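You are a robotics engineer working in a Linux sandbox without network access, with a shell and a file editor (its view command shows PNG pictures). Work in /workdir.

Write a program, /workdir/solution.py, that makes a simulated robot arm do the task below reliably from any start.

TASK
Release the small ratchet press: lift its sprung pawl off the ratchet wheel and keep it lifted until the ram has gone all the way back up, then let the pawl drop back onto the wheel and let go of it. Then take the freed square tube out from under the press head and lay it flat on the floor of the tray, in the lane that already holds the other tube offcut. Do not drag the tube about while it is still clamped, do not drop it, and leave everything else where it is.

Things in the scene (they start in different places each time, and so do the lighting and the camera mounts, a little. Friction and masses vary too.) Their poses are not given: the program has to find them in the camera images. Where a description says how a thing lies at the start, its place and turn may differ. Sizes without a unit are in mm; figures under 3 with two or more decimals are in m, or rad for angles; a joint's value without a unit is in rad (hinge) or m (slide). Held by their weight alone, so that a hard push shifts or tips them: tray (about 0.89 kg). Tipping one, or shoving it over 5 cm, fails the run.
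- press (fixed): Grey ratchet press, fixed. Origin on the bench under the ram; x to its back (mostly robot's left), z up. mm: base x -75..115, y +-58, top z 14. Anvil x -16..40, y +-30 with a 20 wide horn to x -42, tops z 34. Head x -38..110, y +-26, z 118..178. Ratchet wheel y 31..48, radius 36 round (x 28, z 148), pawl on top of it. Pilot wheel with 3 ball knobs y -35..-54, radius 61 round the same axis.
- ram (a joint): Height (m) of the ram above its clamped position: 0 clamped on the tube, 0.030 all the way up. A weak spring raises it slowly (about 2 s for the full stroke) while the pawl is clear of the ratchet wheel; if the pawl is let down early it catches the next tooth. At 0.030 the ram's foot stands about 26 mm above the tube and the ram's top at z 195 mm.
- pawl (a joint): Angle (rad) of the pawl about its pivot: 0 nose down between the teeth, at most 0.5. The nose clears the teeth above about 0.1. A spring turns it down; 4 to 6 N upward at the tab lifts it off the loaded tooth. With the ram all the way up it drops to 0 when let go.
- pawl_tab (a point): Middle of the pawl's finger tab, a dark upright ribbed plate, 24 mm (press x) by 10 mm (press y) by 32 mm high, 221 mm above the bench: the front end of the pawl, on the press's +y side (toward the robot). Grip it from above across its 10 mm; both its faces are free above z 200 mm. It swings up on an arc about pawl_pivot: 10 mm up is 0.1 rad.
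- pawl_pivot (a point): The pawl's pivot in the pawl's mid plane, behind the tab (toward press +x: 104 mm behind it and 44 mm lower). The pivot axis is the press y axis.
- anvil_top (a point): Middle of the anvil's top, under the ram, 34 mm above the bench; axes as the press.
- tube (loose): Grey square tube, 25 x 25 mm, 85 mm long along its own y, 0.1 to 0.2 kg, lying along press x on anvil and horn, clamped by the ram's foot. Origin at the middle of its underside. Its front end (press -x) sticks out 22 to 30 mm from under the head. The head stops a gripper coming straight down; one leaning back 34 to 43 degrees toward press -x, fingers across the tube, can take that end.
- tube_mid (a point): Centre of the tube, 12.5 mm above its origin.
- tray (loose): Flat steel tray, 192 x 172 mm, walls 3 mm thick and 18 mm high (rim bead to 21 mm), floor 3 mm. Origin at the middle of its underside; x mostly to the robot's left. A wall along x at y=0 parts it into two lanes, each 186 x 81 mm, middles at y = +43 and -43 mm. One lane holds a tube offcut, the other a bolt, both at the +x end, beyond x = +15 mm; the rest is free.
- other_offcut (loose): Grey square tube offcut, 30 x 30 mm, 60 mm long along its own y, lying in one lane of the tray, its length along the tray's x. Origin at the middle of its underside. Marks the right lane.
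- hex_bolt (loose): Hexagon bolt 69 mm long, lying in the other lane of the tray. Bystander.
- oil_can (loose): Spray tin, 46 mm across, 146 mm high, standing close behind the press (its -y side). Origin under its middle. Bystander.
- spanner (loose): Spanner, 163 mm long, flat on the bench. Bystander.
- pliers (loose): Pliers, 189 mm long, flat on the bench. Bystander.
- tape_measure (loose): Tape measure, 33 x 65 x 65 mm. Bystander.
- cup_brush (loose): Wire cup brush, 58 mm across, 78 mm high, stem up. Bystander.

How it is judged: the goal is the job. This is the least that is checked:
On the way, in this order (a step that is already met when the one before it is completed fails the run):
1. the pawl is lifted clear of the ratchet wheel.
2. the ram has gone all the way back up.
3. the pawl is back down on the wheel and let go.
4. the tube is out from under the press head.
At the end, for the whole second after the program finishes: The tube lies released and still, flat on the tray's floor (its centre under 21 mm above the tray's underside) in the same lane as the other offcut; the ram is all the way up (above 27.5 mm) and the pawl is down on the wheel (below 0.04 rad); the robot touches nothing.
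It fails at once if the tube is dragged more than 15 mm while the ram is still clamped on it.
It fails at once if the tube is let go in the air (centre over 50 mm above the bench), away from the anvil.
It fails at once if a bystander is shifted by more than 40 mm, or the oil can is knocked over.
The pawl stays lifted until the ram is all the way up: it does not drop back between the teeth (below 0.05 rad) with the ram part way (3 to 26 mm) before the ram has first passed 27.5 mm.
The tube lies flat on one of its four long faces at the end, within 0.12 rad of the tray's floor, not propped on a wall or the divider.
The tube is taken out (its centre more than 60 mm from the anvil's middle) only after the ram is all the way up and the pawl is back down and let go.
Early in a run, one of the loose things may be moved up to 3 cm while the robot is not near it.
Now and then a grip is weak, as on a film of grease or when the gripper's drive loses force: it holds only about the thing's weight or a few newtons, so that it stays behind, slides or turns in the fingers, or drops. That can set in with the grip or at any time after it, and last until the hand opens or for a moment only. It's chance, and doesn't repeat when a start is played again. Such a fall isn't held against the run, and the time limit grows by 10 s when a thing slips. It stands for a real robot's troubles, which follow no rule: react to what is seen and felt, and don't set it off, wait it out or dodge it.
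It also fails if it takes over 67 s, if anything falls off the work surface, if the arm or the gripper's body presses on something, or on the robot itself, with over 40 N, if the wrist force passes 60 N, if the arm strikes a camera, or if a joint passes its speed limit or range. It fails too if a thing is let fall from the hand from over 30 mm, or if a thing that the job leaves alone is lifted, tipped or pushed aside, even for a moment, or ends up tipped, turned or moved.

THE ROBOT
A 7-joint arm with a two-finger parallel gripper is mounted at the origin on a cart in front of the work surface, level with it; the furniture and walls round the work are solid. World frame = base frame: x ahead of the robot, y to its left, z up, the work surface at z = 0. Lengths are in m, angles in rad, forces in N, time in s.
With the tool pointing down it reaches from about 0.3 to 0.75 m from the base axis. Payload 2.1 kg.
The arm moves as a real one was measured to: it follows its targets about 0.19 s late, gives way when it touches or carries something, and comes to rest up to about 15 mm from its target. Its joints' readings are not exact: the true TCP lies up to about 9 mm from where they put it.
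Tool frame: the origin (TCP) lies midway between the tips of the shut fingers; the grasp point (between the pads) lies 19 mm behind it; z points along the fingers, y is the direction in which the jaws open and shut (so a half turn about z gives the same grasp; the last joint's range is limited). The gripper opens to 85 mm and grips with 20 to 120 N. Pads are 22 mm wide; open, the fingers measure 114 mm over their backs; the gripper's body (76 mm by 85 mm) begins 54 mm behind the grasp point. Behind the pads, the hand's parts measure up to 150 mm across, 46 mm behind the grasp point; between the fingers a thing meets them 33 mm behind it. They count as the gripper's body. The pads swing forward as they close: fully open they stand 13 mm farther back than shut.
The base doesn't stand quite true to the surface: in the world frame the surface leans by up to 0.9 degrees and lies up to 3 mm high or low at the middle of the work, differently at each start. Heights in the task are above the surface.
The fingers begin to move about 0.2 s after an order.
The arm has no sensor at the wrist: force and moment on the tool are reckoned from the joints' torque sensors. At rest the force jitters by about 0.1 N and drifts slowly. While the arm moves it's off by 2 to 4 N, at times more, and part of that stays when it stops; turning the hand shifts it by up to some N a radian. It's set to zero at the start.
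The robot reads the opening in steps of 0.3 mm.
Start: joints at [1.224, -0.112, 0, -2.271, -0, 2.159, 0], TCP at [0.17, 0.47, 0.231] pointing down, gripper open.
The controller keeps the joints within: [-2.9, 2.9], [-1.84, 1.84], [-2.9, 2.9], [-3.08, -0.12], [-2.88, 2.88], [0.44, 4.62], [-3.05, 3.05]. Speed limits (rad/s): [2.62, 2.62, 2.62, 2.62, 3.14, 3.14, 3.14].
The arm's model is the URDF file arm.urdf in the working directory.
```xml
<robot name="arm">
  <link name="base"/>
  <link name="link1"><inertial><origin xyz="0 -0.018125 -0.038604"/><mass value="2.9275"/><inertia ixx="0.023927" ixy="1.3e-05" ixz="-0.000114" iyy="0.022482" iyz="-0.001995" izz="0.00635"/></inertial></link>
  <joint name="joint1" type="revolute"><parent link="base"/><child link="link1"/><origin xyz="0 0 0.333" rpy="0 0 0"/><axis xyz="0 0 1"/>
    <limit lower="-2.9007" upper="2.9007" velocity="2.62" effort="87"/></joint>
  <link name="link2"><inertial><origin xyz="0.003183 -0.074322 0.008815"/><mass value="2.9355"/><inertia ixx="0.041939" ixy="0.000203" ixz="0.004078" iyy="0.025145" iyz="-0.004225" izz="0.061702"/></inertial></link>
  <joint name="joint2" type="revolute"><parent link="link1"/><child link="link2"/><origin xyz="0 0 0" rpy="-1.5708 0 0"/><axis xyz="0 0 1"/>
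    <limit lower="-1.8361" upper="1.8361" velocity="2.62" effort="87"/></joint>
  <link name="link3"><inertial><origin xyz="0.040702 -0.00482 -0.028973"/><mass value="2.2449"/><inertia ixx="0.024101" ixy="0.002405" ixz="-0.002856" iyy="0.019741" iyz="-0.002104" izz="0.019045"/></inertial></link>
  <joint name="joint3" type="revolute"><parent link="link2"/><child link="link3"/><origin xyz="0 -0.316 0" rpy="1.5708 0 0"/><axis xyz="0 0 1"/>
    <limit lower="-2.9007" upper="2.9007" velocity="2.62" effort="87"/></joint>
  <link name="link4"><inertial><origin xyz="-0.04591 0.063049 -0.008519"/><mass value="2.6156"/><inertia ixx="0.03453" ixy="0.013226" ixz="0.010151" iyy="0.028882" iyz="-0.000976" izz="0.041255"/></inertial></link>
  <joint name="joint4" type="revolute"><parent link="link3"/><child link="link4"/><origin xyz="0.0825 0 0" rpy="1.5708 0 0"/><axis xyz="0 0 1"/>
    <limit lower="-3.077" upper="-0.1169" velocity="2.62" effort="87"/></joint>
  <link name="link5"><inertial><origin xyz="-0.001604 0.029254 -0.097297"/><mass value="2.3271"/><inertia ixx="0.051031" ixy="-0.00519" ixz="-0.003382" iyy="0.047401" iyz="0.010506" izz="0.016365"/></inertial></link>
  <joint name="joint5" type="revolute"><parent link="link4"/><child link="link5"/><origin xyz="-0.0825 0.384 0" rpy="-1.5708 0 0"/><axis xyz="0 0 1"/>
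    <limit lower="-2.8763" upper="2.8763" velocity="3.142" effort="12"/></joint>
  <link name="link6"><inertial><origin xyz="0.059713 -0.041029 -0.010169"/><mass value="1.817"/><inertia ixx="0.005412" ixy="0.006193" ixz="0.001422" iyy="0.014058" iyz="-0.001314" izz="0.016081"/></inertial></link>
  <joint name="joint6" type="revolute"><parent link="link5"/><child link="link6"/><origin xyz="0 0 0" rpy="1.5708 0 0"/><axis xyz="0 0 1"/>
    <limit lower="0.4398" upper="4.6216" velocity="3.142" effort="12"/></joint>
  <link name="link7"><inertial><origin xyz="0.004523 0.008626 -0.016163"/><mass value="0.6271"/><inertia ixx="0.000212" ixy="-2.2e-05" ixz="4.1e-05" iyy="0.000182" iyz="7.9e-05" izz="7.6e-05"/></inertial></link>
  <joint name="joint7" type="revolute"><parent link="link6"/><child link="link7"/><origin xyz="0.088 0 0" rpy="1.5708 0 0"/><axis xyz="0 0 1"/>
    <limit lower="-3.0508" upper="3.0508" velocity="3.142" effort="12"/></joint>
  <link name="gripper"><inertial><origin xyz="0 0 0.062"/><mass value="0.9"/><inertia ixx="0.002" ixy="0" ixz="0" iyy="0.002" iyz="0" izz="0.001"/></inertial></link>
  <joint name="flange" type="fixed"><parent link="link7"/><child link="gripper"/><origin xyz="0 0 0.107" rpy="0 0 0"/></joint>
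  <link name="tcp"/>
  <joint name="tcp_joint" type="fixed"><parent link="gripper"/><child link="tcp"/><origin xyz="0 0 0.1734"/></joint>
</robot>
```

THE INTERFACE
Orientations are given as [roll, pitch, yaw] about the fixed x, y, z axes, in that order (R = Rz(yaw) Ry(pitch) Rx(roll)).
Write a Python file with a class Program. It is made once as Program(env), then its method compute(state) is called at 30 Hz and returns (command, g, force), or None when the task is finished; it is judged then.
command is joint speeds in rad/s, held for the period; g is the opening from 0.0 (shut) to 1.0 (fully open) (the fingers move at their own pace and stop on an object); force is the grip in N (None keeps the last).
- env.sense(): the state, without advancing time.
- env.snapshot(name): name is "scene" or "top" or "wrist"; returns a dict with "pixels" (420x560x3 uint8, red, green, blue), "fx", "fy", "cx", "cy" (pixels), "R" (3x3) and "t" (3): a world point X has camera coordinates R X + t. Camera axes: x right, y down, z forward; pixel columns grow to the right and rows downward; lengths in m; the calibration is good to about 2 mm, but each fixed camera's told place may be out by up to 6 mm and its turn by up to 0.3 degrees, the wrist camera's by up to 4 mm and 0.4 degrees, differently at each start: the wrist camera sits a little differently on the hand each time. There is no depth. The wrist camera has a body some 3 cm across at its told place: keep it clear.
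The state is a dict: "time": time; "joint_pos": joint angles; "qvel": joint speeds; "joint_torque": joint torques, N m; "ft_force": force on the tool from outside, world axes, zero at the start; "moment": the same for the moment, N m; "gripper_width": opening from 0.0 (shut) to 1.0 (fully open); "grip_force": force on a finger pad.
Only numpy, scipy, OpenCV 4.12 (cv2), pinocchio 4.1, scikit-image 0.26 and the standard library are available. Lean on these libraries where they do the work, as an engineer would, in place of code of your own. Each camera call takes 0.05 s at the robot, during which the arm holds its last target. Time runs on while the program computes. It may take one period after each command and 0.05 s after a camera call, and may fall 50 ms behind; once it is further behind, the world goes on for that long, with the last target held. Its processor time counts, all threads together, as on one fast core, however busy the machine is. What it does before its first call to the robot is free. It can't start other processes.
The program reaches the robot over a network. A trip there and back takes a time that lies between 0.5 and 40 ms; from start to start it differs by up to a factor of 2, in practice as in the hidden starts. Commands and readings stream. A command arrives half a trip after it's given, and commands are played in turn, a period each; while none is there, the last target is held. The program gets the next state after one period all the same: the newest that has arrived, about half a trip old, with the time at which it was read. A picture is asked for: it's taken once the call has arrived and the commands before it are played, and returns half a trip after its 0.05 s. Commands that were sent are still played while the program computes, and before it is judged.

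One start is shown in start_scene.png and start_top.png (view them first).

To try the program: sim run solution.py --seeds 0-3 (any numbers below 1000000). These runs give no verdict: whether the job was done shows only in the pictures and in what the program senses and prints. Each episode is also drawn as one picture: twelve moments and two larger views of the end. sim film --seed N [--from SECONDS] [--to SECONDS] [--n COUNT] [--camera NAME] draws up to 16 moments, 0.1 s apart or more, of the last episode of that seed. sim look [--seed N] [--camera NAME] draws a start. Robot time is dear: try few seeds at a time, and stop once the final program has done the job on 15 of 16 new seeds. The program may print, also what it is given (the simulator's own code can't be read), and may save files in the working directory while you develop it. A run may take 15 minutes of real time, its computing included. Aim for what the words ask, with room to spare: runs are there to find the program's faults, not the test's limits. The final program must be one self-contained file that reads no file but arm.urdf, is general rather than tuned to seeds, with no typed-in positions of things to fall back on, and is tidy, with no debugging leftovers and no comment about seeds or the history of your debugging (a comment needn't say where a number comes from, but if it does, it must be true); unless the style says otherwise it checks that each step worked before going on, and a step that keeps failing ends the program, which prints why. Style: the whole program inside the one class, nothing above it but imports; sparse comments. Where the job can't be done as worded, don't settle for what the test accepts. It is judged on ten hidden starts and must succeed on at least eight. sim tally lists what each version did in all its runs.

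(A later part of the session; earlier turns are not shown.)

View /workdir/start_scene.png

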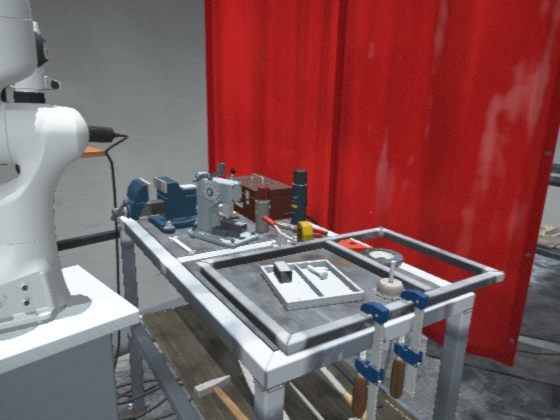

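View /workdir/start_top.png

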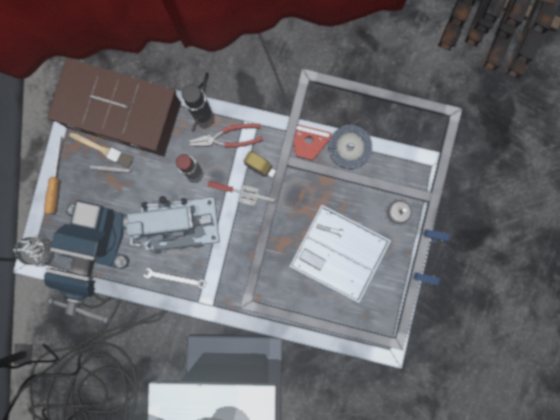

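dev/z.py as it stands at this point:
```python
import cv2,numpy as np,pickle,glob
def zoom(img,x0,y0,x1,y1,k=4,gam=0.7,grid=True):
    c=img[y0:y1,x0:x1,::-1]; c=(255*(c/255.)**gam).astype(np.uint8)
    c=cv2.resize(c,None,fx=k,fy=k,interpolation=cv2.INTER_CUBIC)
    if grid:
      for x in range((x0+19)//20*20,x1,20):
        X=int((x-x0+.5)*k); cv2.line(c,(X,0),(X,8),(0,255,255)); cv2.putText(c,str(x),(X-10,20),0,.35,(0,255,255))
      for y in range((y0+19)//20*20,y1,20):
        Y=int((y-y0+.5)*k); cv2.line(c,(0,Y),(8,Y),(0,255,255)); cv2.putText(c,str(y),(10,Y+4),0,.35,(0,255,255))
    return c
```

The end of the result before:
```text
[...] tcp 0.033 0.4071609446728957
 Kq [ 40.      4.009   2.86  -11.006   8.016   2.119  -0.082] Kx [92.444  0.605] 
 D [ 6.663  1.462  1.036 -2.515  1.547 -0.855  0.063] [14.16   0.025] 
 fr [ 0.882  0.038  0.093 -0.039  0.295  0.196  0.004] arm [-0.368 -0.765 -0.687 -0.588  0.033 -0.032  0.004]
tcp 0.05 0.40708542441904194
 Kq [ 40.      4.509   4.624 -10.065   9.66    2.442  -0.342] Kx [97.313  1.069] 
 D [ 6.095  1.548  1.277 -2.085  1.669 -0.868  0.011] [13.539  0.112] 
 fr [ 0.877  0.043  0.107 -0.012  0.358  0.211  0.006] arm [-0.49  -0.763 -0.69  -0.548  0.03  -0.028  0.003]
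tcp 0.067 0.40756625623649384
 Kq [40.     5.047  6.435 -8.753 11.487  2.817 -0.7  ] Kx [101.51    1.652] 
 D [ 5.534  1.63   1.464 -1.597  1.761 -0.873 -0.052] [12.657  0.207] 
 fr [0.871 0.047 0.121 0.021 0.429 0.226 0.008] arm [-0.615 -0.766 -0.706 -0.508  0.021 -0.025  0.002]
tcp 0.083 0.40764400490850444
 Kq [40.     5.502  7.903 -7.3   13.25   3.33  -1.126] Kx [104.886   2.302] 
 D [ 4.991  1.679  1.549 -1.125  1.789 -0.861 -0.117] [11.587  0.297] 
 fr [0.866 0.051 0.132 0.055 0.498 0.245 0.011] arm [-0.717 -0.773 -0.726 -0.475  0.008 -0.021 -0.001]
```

```bash
cd /workdir; cat > dev/plant.py <<'E'
import numpy as np, pinocchio as pin
m=pin.buildModelFromUrdf('arm.urdf'); d=m.createData(); f=m.getFrameId('gripper'); ft=m.getFrameId('tcp')
class Plant:
    def __init__(s,p,q): s.p=p; s.q=q.copy(); s.v=np.zeros(7); s.t=q.copy()
    def step(s,qt,dt,F=None,n=3):
        p=s.p; Kq,Kx,Dq,Dx,fr,ar=p[:7],np.repeat(p[7:9],3),p[9:16],np.repeat(p[16:18],3),p[18:25],p[25]
        J=pin.computeFrameJacobian(m,d,s.q,f,pin.LOCAL_WORLD_ALIGNED)
        K=np.diag(Kq)+J.T@(Kx[:,None]*J); D=np.diag(Dq)+J.T@(Dx[:,None]*J)
        M=pin.crba(m,d,s.q); M=np.triu(M)+np.triu(M,1).T+ar*np.eye(7); h=dt/n
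        ex=0 if F is None else pin.computeFrameJacobian(m,d,s.q,ft,pin.LOCAL_WORLD_ALIGNED)[:3].T@F
        for k in range(n):
            tg=s.t+(qt-s.t)*(k+1)/n
            b=M@s.v+h*(K@(tg-s.q)+ex); v=s.v
            for it in range(3): v=np.linalg.solve(M+h*(D+np.diag(fr/np.maximum(np.abs(v),3e-4 if it else 2e-2))),b)
            s.v=v; s.q=s.q+h*v
        s.t=qt.copy()
E
cat > dev/idn2.py <<'E'
import sys; sys.path.insert(0,'dev')
from z import *
from plant import *
from scipy.optimize import least_squares
np.set_printoptions(precision=3,suppress=True,linewidth=200)
o,l=pickle.load(open(sorted(glob.glob('data/p1*'))[0],'rb')); l=l[:560]
t=np.array([s['time'] for s,_ in l]); q=np.array([s['joint_pos'] for s,_ in l]); qc=np.array([x for _,x in l])
def res(x):
    p=np.exp(x[:-1]); P=Plant(p,q[0]); r=[]
    tt=np.arange(t[0],t[-1],1/30); Q=np.array([np.interp(tt-x[-1],t,qc[:,j]) for j in range(7)]).T
    for k in Q: r.append(P.q); P.step(k,1/30)
    return np.r_[((np.array(r)-np.array([np.interp(tt,t,q[:,j]) for j in range(7)]).T)*1e3).ravel(),(x-x0)*10]
x0=np.r_[np.log([40,30,50,25,35,25,10,400,15,4,6,5,5,3,2,1,37,2,1,1,1,1,.8,.5,.4,.1]),0.03]
print(np.std(res(x0)))
s=least_squares(res,x0,diff_step=None,max_nfev=12,x_scale=1.0,jac=lambda x:np.array([(res(x+e*.01)-r0)/.01 for r0 in [res(x)] for e in np.eye(len(x))]).T)
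print(np.std(s.fun),np.exp(s.x[:-1]),s.x[-1]); np.save('data/plant.npy',np.exp(s.x[:-1]))
E
OMP_NUM_THREADS=1 python3 dev/idn2.py
```

```text
18.3942227002241
3.9249217245924513 [ 21.362  33.146  22.845  28.473  39.121  19.201   8.841 338.61    9.813   1.963   8.827   2.717   5.269   5.374   2.269   1.396  44.496   1.663   0.735   0.884   0.481   1.439   1.521   0.529
   0.334   0.12 ] 0.051390550253623095
```

```bash
cd /workdir; cat > dev/ctl.py <<'E'
import sys; sys.path.insert(0,'dev')
from plant import *
np.set_printoptions(precision=1,suppress=True,linewidth=200)
p1=np.load('data/plant.npy'); p0=np.array([40,30,50,25,35,25,10,400,15,4,6,5,5,3,2,1,37,2,1,1,1,1,.8,.7,.4,.1])
def fk(q): pin.framesForwardKinematics(m,d,q); return d.oMf[ft].homogeneous.copy()
def ik(T,q):
    q=q.copy()
    for i in range(30):
        C=fk(q); e=np.r_[T[:3,3]-C[:3,3],pin.log3(T[:3,:3]@C[:3,:3].T)]
        J=pin.computeFrameJacobian(m,d,q,ft,pin.LOCAL_WORLD_ALIGNED); q+=np.linalg.pinv(J)@e
    return q
qa=np.array([0.1,0.1,-0.1,-1.91,0.,2.0,1.5]); qb=np.array([0.38,0.43,-0.5,-1.89,0.7,1.65,0.72])
T=fk(qb); Ts=[]
for dp in ([0,.04,-.05],[0,0,.008],[0.003,0,0],[0,-.08,.02]):
    T=T.copy(); T[:3,3]+=dp; Ts.append(ik(T,qb))
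def test(p,Kp,Ki,ff,fr,dl,lag=3):
    P=Plant(p,qa); des=[qa]*8; marks=[]; q0=qa
    for q1,dur in zip([qb]+Ts,(2,1.2,.6,.5,1.2)):
        n=int(dur*30)
        des+=[q0+(q1-q0)*(10*u**3-15*u**4+6*u**5) for u in np.arange(1,n+1)/n]; a=len(des); des+=[q1]*36; marks.append((a-n,a)); q0=q1
    I=np.zeros(7); U=[qa]*dl; E=[];R=[]
    for k in range(8,len(des)):
        v=(des[k]-des[k-1])*30; e=des[k-lag]-P.q
        I=np.clip(I+Ki*e/30,-.04,.04)
        U.append(des[k]+ff*v+Kp*e+I+fr*np.tanh(v/.02)); 
        A,B=fk(P.q),fk(des[k-lag]); E.append(np.linalg.norm((A-B)[:3,3])*1e3); R.append(np.linalg.norm(pin.log3(A[:3,:3]@B[:3,:3].T))*1e3)
        P.step(U[-1-dl],1/30)
    E=np.r_[np.zeros(8),E];R=np.r_[np.zeros(8),R]
    return ' | '.join(f'{E[a:b].max():4.1f} {E[b+9]:3.1f} {E[b+18]:3.1f} {E[b+30]:3.1f} r{R[b+18]:2.0f}' for a,b in marks)
for cfg in [(0,0,0,0),(1,2,.15,0),(1.5,4,.15,0),(2,4,.15,0),(1.5,4,.15,.015),(1.5,2,.15,.02),(2,2,.15,.02),(2.5,4,.15,.015),(1.5,6,.15,.015)]:
    print(cfg)
    for p,dl in ((p1,1),(p1,2),(p0,2)): print('  ',test(p,*cfg,dl))
E
OMP_NUM_THREADS=1 python3 dev/ctl.py
```

```text
(0, 0, 0, 0)
   23.8 6.0 5.3 4.7 r21 | 19.8 7.3 6.4 5.7 r24 |  5.6 4.3 3.9 3.6 r13 |  5.1 4.9 4.7 4.4 r10 | 20.4 6.1 5.4 4.8 r32
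   29.8 6.1 5.3 4.8 r21 | 22.9 7.4 6.5 5.7 r24 |  5.7 4.4 4.0 3.6 r13 |  5.1 4.9 4.7 4.4 r10 | 24.3 6.2 5.5 4.9 r32
   21.7 3.0 2.6 2.3 r14 | 19.3 5.3 4.8 4.3 r15 |  4.5 2.8 2.4 2.1 r 6 |  3.4 3.0 2.7 2.4 r 3 | 20.3 4.9 4.4 3.9 r18
(1, 2, 0.15, 0)
    3.7 1.3 1.0 0.9 r 3 |  4.3 1.7 1.5 1.3 r 2 |  3.7 2.8 2.3 1.6 r11 |  2.9 2.5 2.1 1.6 r 3 |  3.9 1.1 0.6 0.2 r 4
    5.6 1.0 0.9 0.9 r 2 |  6.7 1.8 1.7 1.2 r 2 |  3.8 2.9 2.1 1.4 r12 |  3.1 2.4 2.0 1.4 r 3 |  4.9 0.6 0.3 0.4 r 4
    5.2 1.5 1.2 0.8 r 6 |  5.2 1.1 0.8 0.9 r 2 |  3.9 1.8 1.4 1.0 r 6 |  2.4 2.1 1.7 1.1 r 1 |  5.8 1.1 0.8 0.4 r 3
(1.5, 4, 0.15, 0)
    3.1 1.3 1.0 0.9 r 1 |  3.8 0.7 0.5 0.7 r 2 |  3.5 2.0 0.8 0.5 r 5 |  2.7 1.4 0.8 0.5 r 3 |  3.4 0.7 0.4 0.3 r 3
    4.9 1.3 1.2 1.2 r 3 |  6.1 0.5 0.8 0.9 r 2 |  3.5 2.4 1.1 0.7 r 5 |  3.1 1.1 0.9 0.5 r 4 |  5.0 0.9 0.6 0.7 r 3
    6.2 7.2 3.9 2.1 r 9 |  5.9 1.9 1.0 0.9 r 3 |  2.6 1.3 0.8 0.7 r 2 |  2.0 1.4 0.8 0.6 r 4 |  6.4 4.8 2.4 1.5 r 3
(2, 4, 0.15, 0)
    3.0 1.1 0.8 0.8 r 1 |  3.6 0.6 0.8 0.7 r 1 |  3.2 1.4 0.6 0.4 r 5 |  2.4 1.4 0.6 0.5 r 3 |  3.0 0.4 0.3 0.3 r 3
    4.6 3.1 2.8 1.1 r 3 |  5.6 1.9 0.6 0.6 r 3 |  3.0 1.8 0.8 0.5 r 4 |  2.5 1.1 0.7 0.5 r 4 |  5.0 3.0 3.5 2.4 r 2
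   13.4 16.9 14.2 60.3 r26 | 403.8 120.7 359.1 967.5 r175 | 1197.5 759.1 862.7 906.2 r1769 | 1260.2 313.0 752.5 1144.4 r1570 | 1494.6 473.6 798.8 774.0 r2455
(1.5, 4, 0.15, 0.015)
    3.5 2.6 2.1 1.3 r 4 |  7.6 5.7 2.5 1.7 r 4 |  2.7 1.1 0.9 1.0 r 6 |  1.4 1.0 0.8 0.4 r 2 |  7.3 6.2 1.7 1.6 r 3
    3.2 2.6 2.4 1.7 r 6 |  8.1 8.3 2.3 1.8 r 4 |  3.2 1.4 1.8 1.0 r 5 |  1.3 0.7 0.7 0.4 r 3 |  7.2 10.7 4.0 1.8 r 7
    5.1 3.5 2.1 1.1 r 6 | 10.5 9.5 3.4 5.8 r 5 |  5.5 3.8 1.1 0.6 r 3 |  1.2 0.9 0.6 0.3 r 2 |  9.9 6.9 1.6 7.1 r 1
(1.5, 2, 0.15, 0.02)
    4.7 2.6 2.3 2.0 r 7 | 10.4 6.9 4.2 3.5 r 6 |  4.5 0.5 0.4 0.2 r 7 |  1.9 1.2 0.9 0.6 r 3 | 10.6 6.8 2.7 2.8 r 4
    3.9 2.8 2.5 2.1 r 6 | 11.3 9.6 2.3 3.0 r 1 |  5.5 1.1 0.9 0.6 r 7 |  1.8 1.0 0.9 0.6 r 3 | 10.6 11.0 2.3 2.6 r 6
    7.0 2.6 2.4 1.8 r 6 | 13.7 10.1 3.2 3.2 r 5 |  6.2 4.3 1.4 1.1 r 2 |  2.0 0.6 0.5 0.5 r 3 | 13.1 7.1 3.3 2.8 r 4
(2, 2, 0.15, 0.02)
    4.5 2.2 1.8 1.6 r 6 |  9.0 4.6 3.6 3.0 r 5 |  4.3 0.7 0.5 0.4 r 6 |  1.6 0.8 0.6 0.4 r 3 |  9.3 4.2 2.4 2.4 r 4
    6.1 1.2 1.8 1.0 r 3 |  9.5 7.2 3.7 5.0 r 7 |  8.0 4.9 3.1 1.9 r 9 |  2.0 0.4 0.3 0.3 r 4 |  9.3 7.6 1.4 5.6 r 5
   10.6 6.1 3.8 3.4 r 9 | 12.0 6.8 5.2 8.5 r11 | 11.1 10.7 8.6 8.6 r12 | 11.0 5.8 7.5 1.4 r14 | 12.7 6.0 14.7 2.5 r23
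(2.5, 4, 0.15, 0.015)
    3.4 1.8 1.6 1.3 r 4 |  5.8 3.0 2.1 1.4 r 3 |  3.0 0.9 0.6 0.5 r 5 |  1.7 0.7 0.6 0.4 r 2 |  5.8 3.4 2.2 1.3 r 3
   13.8 7.2 13.2 20.0 r29 | 173.3 165.1 68.0 502.3 r322 | 1077.9 1254.1 264.6 925.4 r2434 | 1267.1 1220.2 737.0 1362.3 r2701 | 1457.1 529.5 504.9 322.8 r3096
   37.5 74.7 28.7 111.1 r449 | 1411.1 1014.7 1111.7 869.1 r2373 | 1216.6 1060.0 1088.7 563.3 r2204 | 1476.2 792.1 664.5 386.7 r2819 | 1312.2 486.1 613.3 1456.4 r3013
(1.5, 6, 0.15, 0.015)
    3.2 2.4 1.6 1.0 r 3 |  7.6 5.3 1.7 0.9 r 4 |  2.6 1.4 1.3 1.1 r 3 |  1.1 0.8 0.7 0.8 r 4 |  6.5 5.6 0.7 1.0 r 2
    4.3 2.7 2.3 0.6 r 5 |  7.8 8.9 4.7 0.8 r10 |  3.8 2.5 2.1 0.4 r 2 |  1.6 0.7 0.8 0.5 r 3 |  6.2 11.5 7.4 2.0 r17
    7.3 2.9 0.8 0.9 r 6 |  8.9 9.8 6.5 9.5 r11 | 11.7 8.8 10.4 9.1 r16 | 18.0 21.5 30.6 36.4 r47 | 158.4 62.2 48.8 321.0 r77
```

```bash
cd /workdir; for s in $(seq 6 29); do sim look --seed $s --camera top; done >/dev/null; for s in $(seq 1 16); do sim look --seed $s --camera wrist; done | tail -1; ls pics | head -80 | tr '\n' ' '; python3 -c "
import sys; sys.path.insert(0,'dev')
from z import *
o,l=pickle.load(open(glob.glob('data/p1*')[0],'rb'))
cv2.imwrite('m.png',np.vstack([zoom(o[2]['pixels'],110,270,560,420,gam=.55),zoom(o[12]['pixels'],110,270,560,420,gam=.55)]))
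cv2.imwrite('m2.png',np.hstack([zoom(o[11]['pixels'],130,0,440,380,3),zoom(o[12]['pixels'],120,0,490,380,3)]))
"
```

View /workdir/m.png

View /workdir/m2.png

```text
picture: /workdir/pics/look_48.png
film_3_0.png look_1.png look_10.png look_11.png look_12.png look_13.png look_14.png look_15.png look_16.png look_17.png look_18.png look_19.png look_2.png look_20.png look_21.png look_22.png look_23.png look_24.png look_25.png look_26.png look_27.png look_28.png look_29.png look_3.png look_30.png look_31.png look_32.png look_33.png look_34.png look_35.png look_36.png look_37.png look_38.png look_39.png look_4.png look_40.png look_41.png look_42.png look_43.png look_44.png look_45.png look_46.png look_47.png look_48.png look_5.png look_6.png look_7.png look_8.png look_9.png
```

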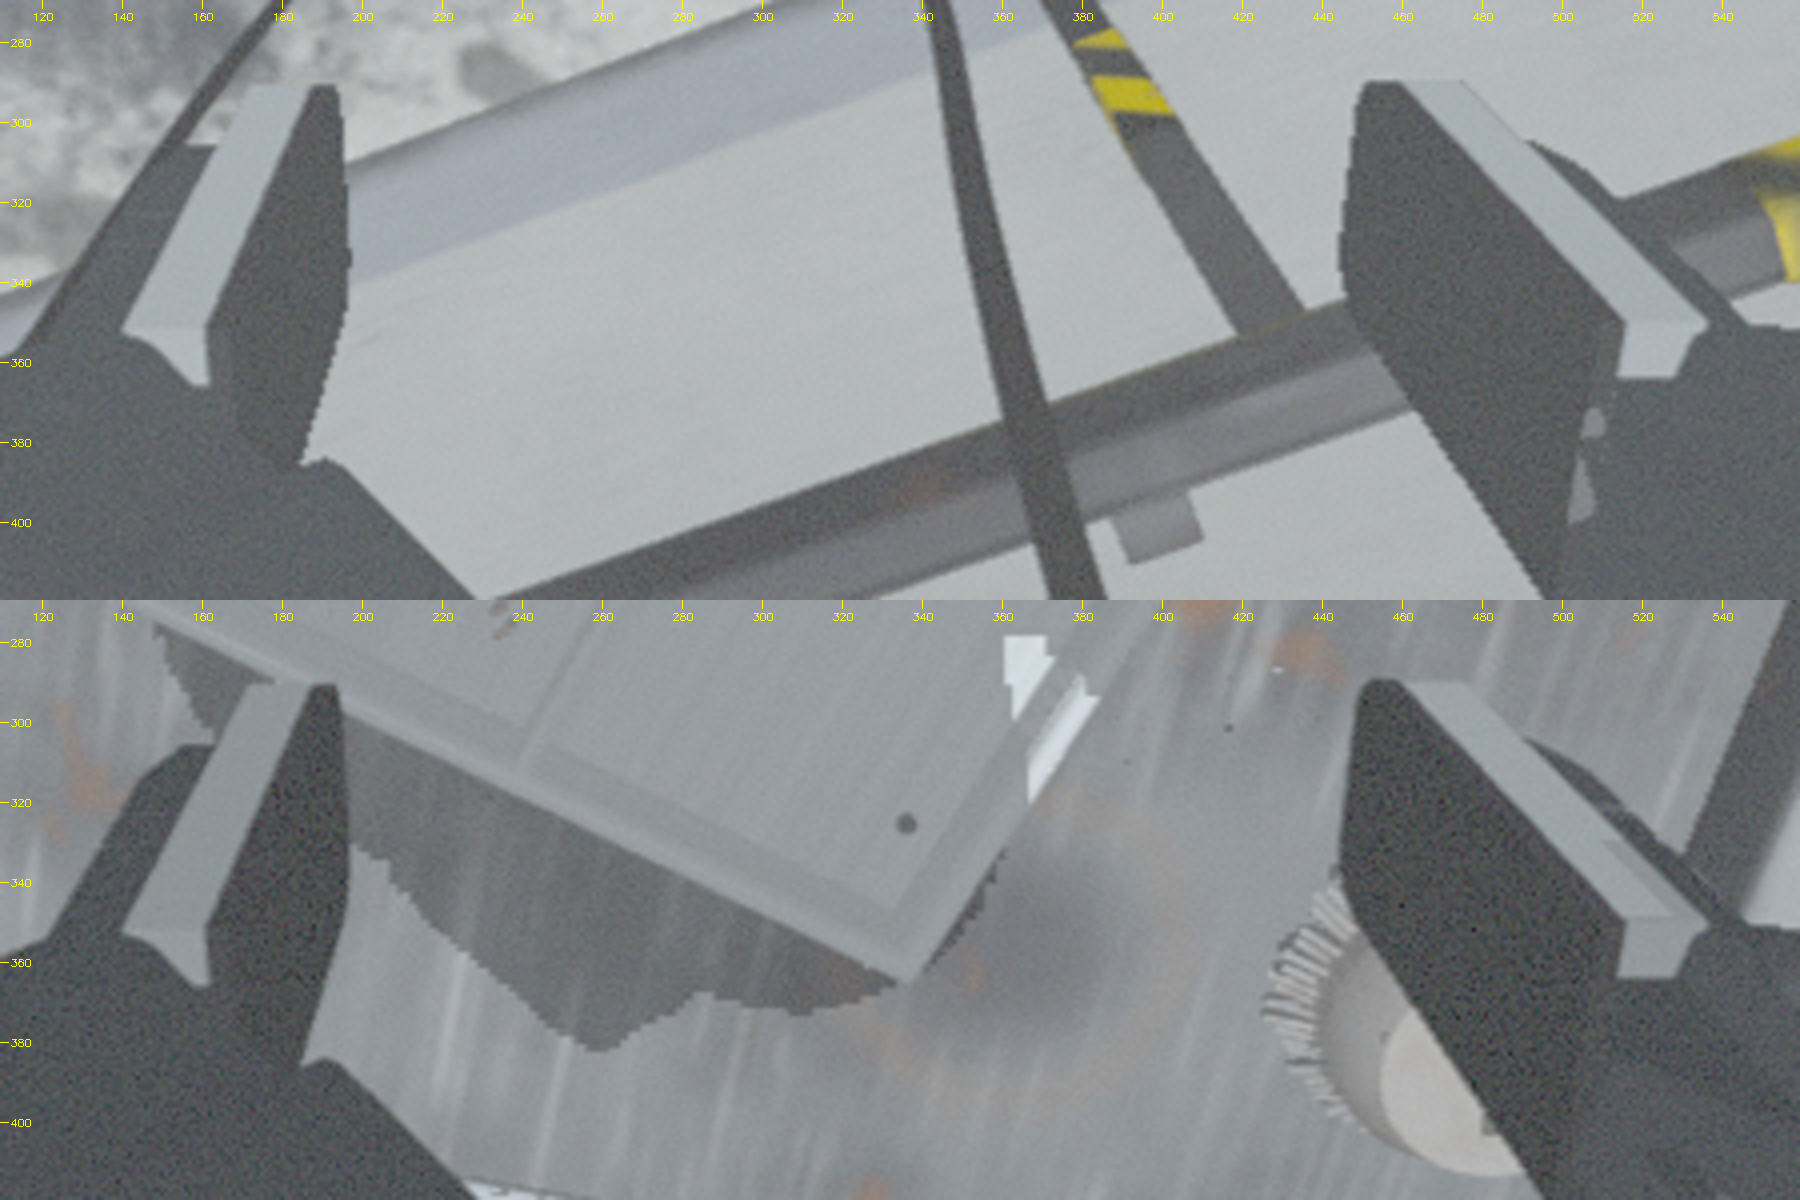

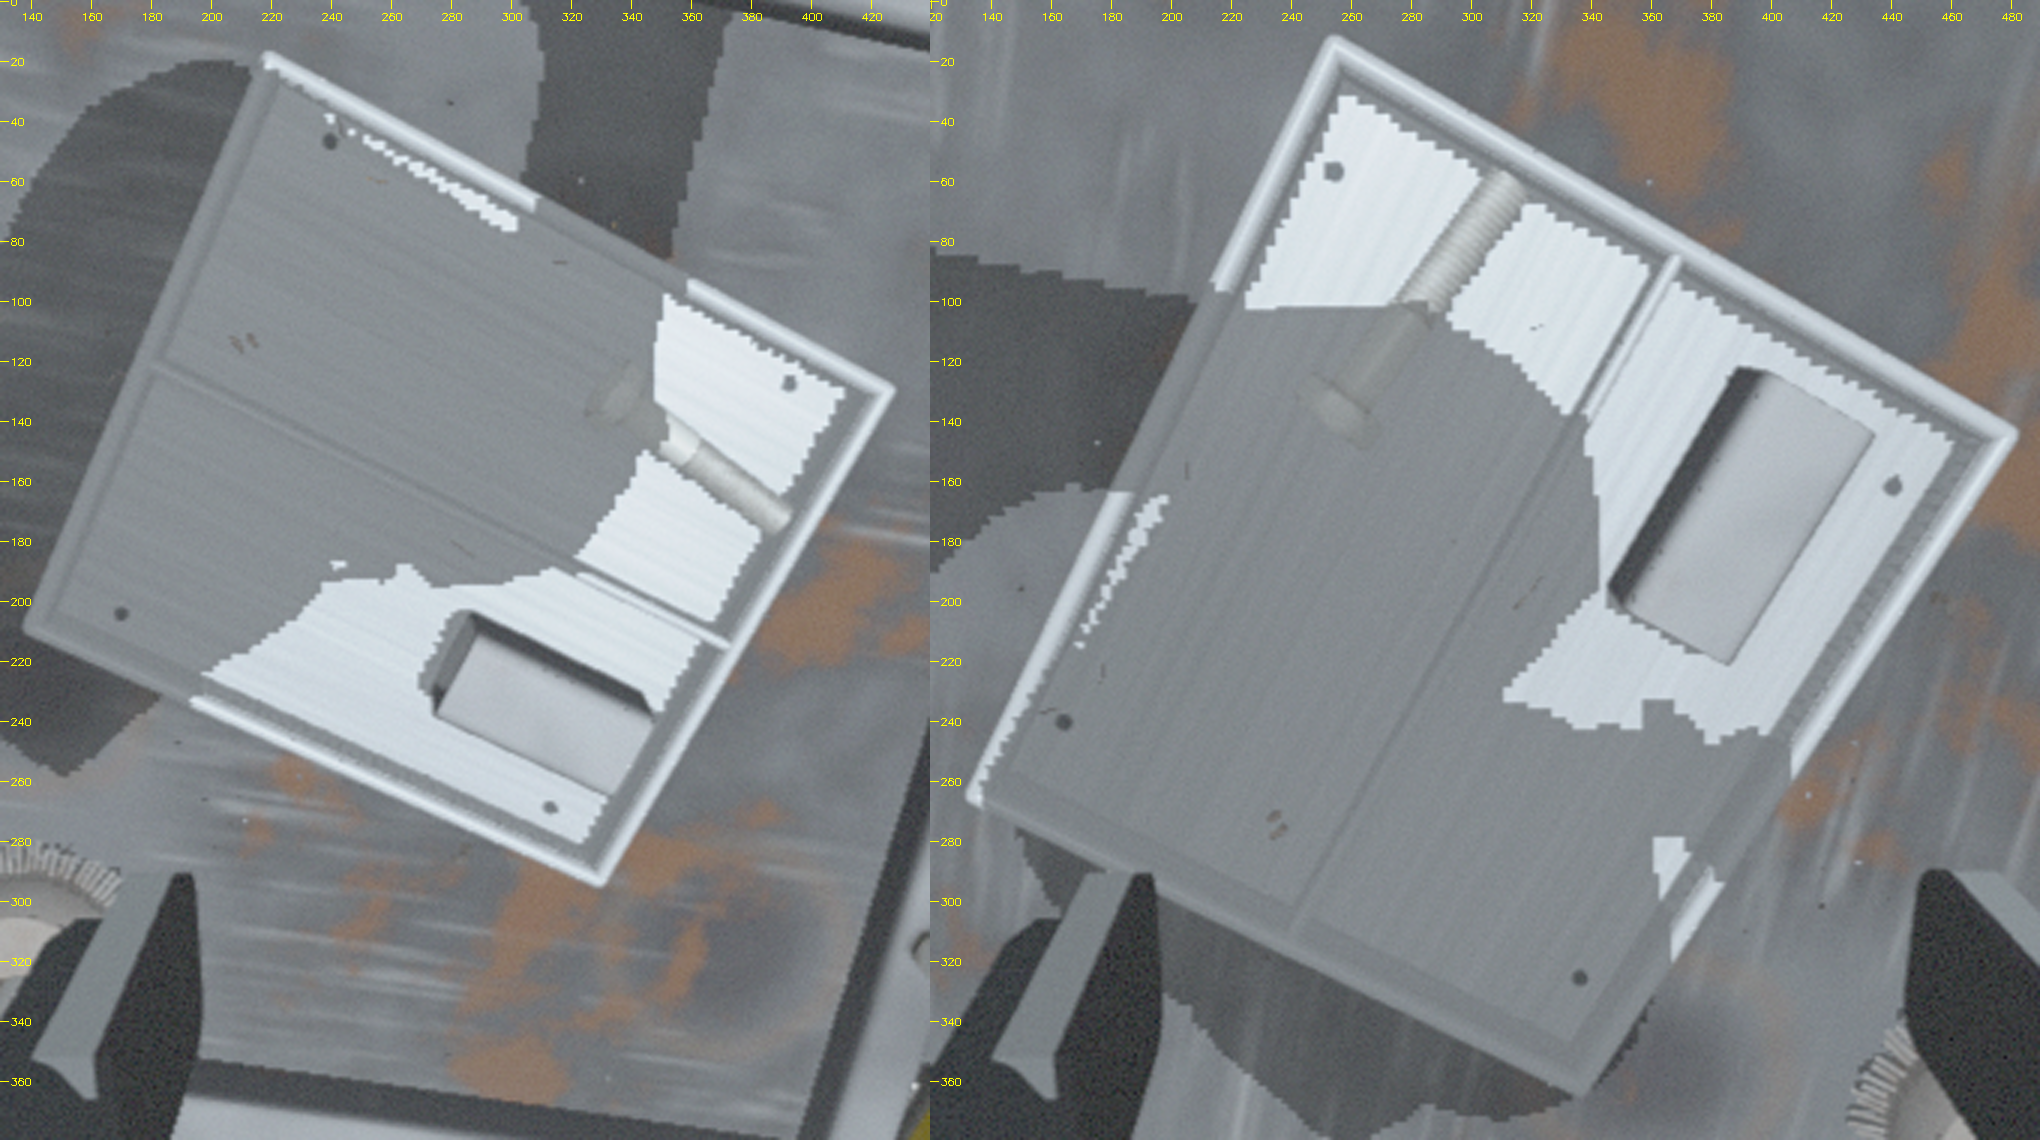

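```bash
cd /workdir; cat > dev/fing.py <<'E'
import sys; sys.path.insert(0,'dev')
from z import *
np.set_printoptions(precision=2,suppress=True,linewidth=200)
PADS=([(171,291),(186.5,291),(161,351),(161.5,365),(158,365),(148,355),(140,352)],[(460,290),(475,290),(536,351),(532,354),(528,363.5),(513.5,363.5),(515,350)])
def shifts(img):
    g=cv2.cvtColor(img,cv2.COLOR_RGB2GRAY).astype(np.float32); out=[]
    for P in PADS:
        t=np.zeros(g.shape,np.uint8); cv2.fillPoly(t,[np.int32(np.array(P)*8)],255,cv2.LINE_AA,3)
        m=cv2.dilate(t,np.ones((7,7)))>0; m[:315]=0
        x,y,w,h=cv2.boundingRect(m.astype(np.uint8)); r=22
        G=np.pad(g,r,'edge')[y:y+h+2*r,x:x+w+2*r]
        s=cv2.matchTemplate(G,t[y:y+h,x:x+w].astype(np.float32),cv2.TM_CCOEFF_NORMED,mask=m[y:y+h,x:x+w].astype(np.float32))
        s=cv2.resize(np.nan_to_num(s),None,fx=5,fy=5,interpolation=cv2.INTER_CUBIC); _,b,_,p=cv2.minMaxLoc(s)
        out+=[(p[0]-2)/5-r,(p[1]-2)/5-r,b]
    return np.array(out)
S=np.array([shifts(cv2.imread(f'pics/look_{i}.png')[...,::-1]) for i in [7]+list(range(33,49))]); print(S); print(S.mean(0),S.std(0),(S.max(0)+S.min(0))/2)
o,l=pickle.load(open(glob.glob('data/p1*')[0],'rb'))
for i in range(2,13): print(shifts(o[i]['pixels']))
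R,c,C=pickle.load(open('data/ba.pk','rb'))
def tri(obs):
    A=0;b=0
    for v,u in obs:
        T=C[v]; k=o[v]; d=T[:3,:3]@[(u[0]-k['cx'])/k['fx'],(u[1]-k['cy'])/k['fy'],1]; d/=np.linalg.norm(d); P=np.eye(3)-np.outer(d,d); A=A+P; b=b+P@T[:3,3]
    return np.linalg.solve(A,b)*1e3
print('handle end',tri([(6,(414,257)),(7,(445,200)),(8,(405,307)),(3,(149,116))]))
print('clamp front',tri([(8,(213,271)),(4,(55,285)),(10,(77,265))]))
for v,pts in ((11,[(239.7,46.7),(392.7,127),(312.7,268.7),(170,204)]),(12,[(163.5,240),(254.2,56.7),(440.3,161.7),(335.7,325.3)])):
    k=o[v]; Rr=np.array(k['R']); p=-Rr.T@k['t']; D=np.array([Rr.T@[(u-k['cx'])/k['fx'],(w-k['cy'])/k['fy'],1] for u,w in pts]); X=p+D*((0.006-p[2])/D[:,2:]); print(X*1e3,np.linalg.norm(X-np.roll(X,1,0),axis=1)*1e3)
k=o[12]
X=[]
for u,w in [(254.5,13),(481,143.5),(335.7,364),(133,265.5)]:
    D=Rr.T@[(u-k['cx'])/k['fx'],(w-k['cy'])/k['fy'],1]; X.append(p+D*(0.024-p[2])/D[2])
X=np.array(X); print(np.linalg.norm(X-np.roll(X,1,0),axis=1)*1e3)
I=[cv2.imread(f'pics/look_{i}.png')[130:340,90:470] for i in range(9,33)]
cv2.imwrite('m.png',np.vstack([np.hstack(I[i:i+4]) for i in range(0,24,4)]))
E
python3 dev/fing.py
```

View /workdir/m.png

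```text
[[ -0.2    0.4    0.97   0.6   -0.6    0.97]
 [-15.4   -2.     0.91 -15.6   -3.6    0.93]
 [ -1.4   -1.4    0.92  -6.4    0.4    0.91]
 [ -5.8   -6.8    0.95  -1.4   -6.8    0.97]
 [ -0.6  -19.4    0.87 -12.4  -19.8    0.87]
 [  0.4  -22.4    0.8   -4.4  -21.2    0.81]
 [ -3.2   -2.6    0.88   5.6   -2.6    0.87]
 [-10.4   -6.8    0.92  -8.4   -8.2    0.96]
 [-11.2   -4.6    0.89  -9.6   -3.2    0.91]
 [  0.2   -7.     0.89   3.2   -5.8    0.89]
 [-11.    -5.6    0.9  -20.6   -7.2    0.92]
 [  1.4   -2.6    0.9   -6.4   -1.4    0.91]
 [ -8.6   -8.4    0.85  -0.4   -7.8    0.88]
 [  0.6   -5.6    0.96   6.2   -3.6    0.98]
 [ -1.2   -2.2    0.95  -1.4   -1.8    0.95]
 [-22.4   -5.6    0.84 -14.2   -6.8    0.84]
 [ -9.6    2.4    0.93  -4.6    3.2    0.94]]
[-5.79 -5.89  0.9  -5.31 -5.69  0.91] [6.6  6.16 0.04 7.33 6.21 0.05] [-10.5  -10.     0.88  -7.2   -9.     0.89]
[-0.2   0.4   0.96  0.6  -0.6   0.97]
[-0.2   0.4   0.96  0.6  -0.6   0.97]
[-0.2   0.4   0.96  0.6  -0.6   0.97]
[-0.2   0.4   0.96  0.6  -0.6   0.96]
[ 0.    0.2   0.95  0.6  -0.6   0.95]
[-0.2   0.4   0.96  0.6  -0.6   0.96]
[-0.2   0.4   0.96  0.6  -0.6   0.97]
[-0.2   0.4   0.96  0.6  -0.6   0.97]
[-0.2   0.4   0.96  0.6  -0.6   0.97]
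[-0.2   0.4   0.96  0.6  -0.6   0.97]
[-0.2   0.4   0.96  0.6  -0.6   0.96]
handle end [649.86  11.7   71.79]
clamp front [ 621.36 -149.57   34.67]
[[ 368.87 -334.32    6.  ]
 [ 438.07 -200.23    6.  ]
 [ 575.53 -270.71    6.  ]
 [ 505.92 -405.95    6.  ]] [154.63 150.9  154.48 152.1 ]
[[ 366.75 -336.23    6.  ]
 [ 437.12 -201.04    6.  ]
 [ 574.1  -271.57    6.  ]
 [ 504.46 -407.66    6.  ]] [155.14 152.41 154.07 152.88]
[195.99 174.33 197.27 175.36]
```

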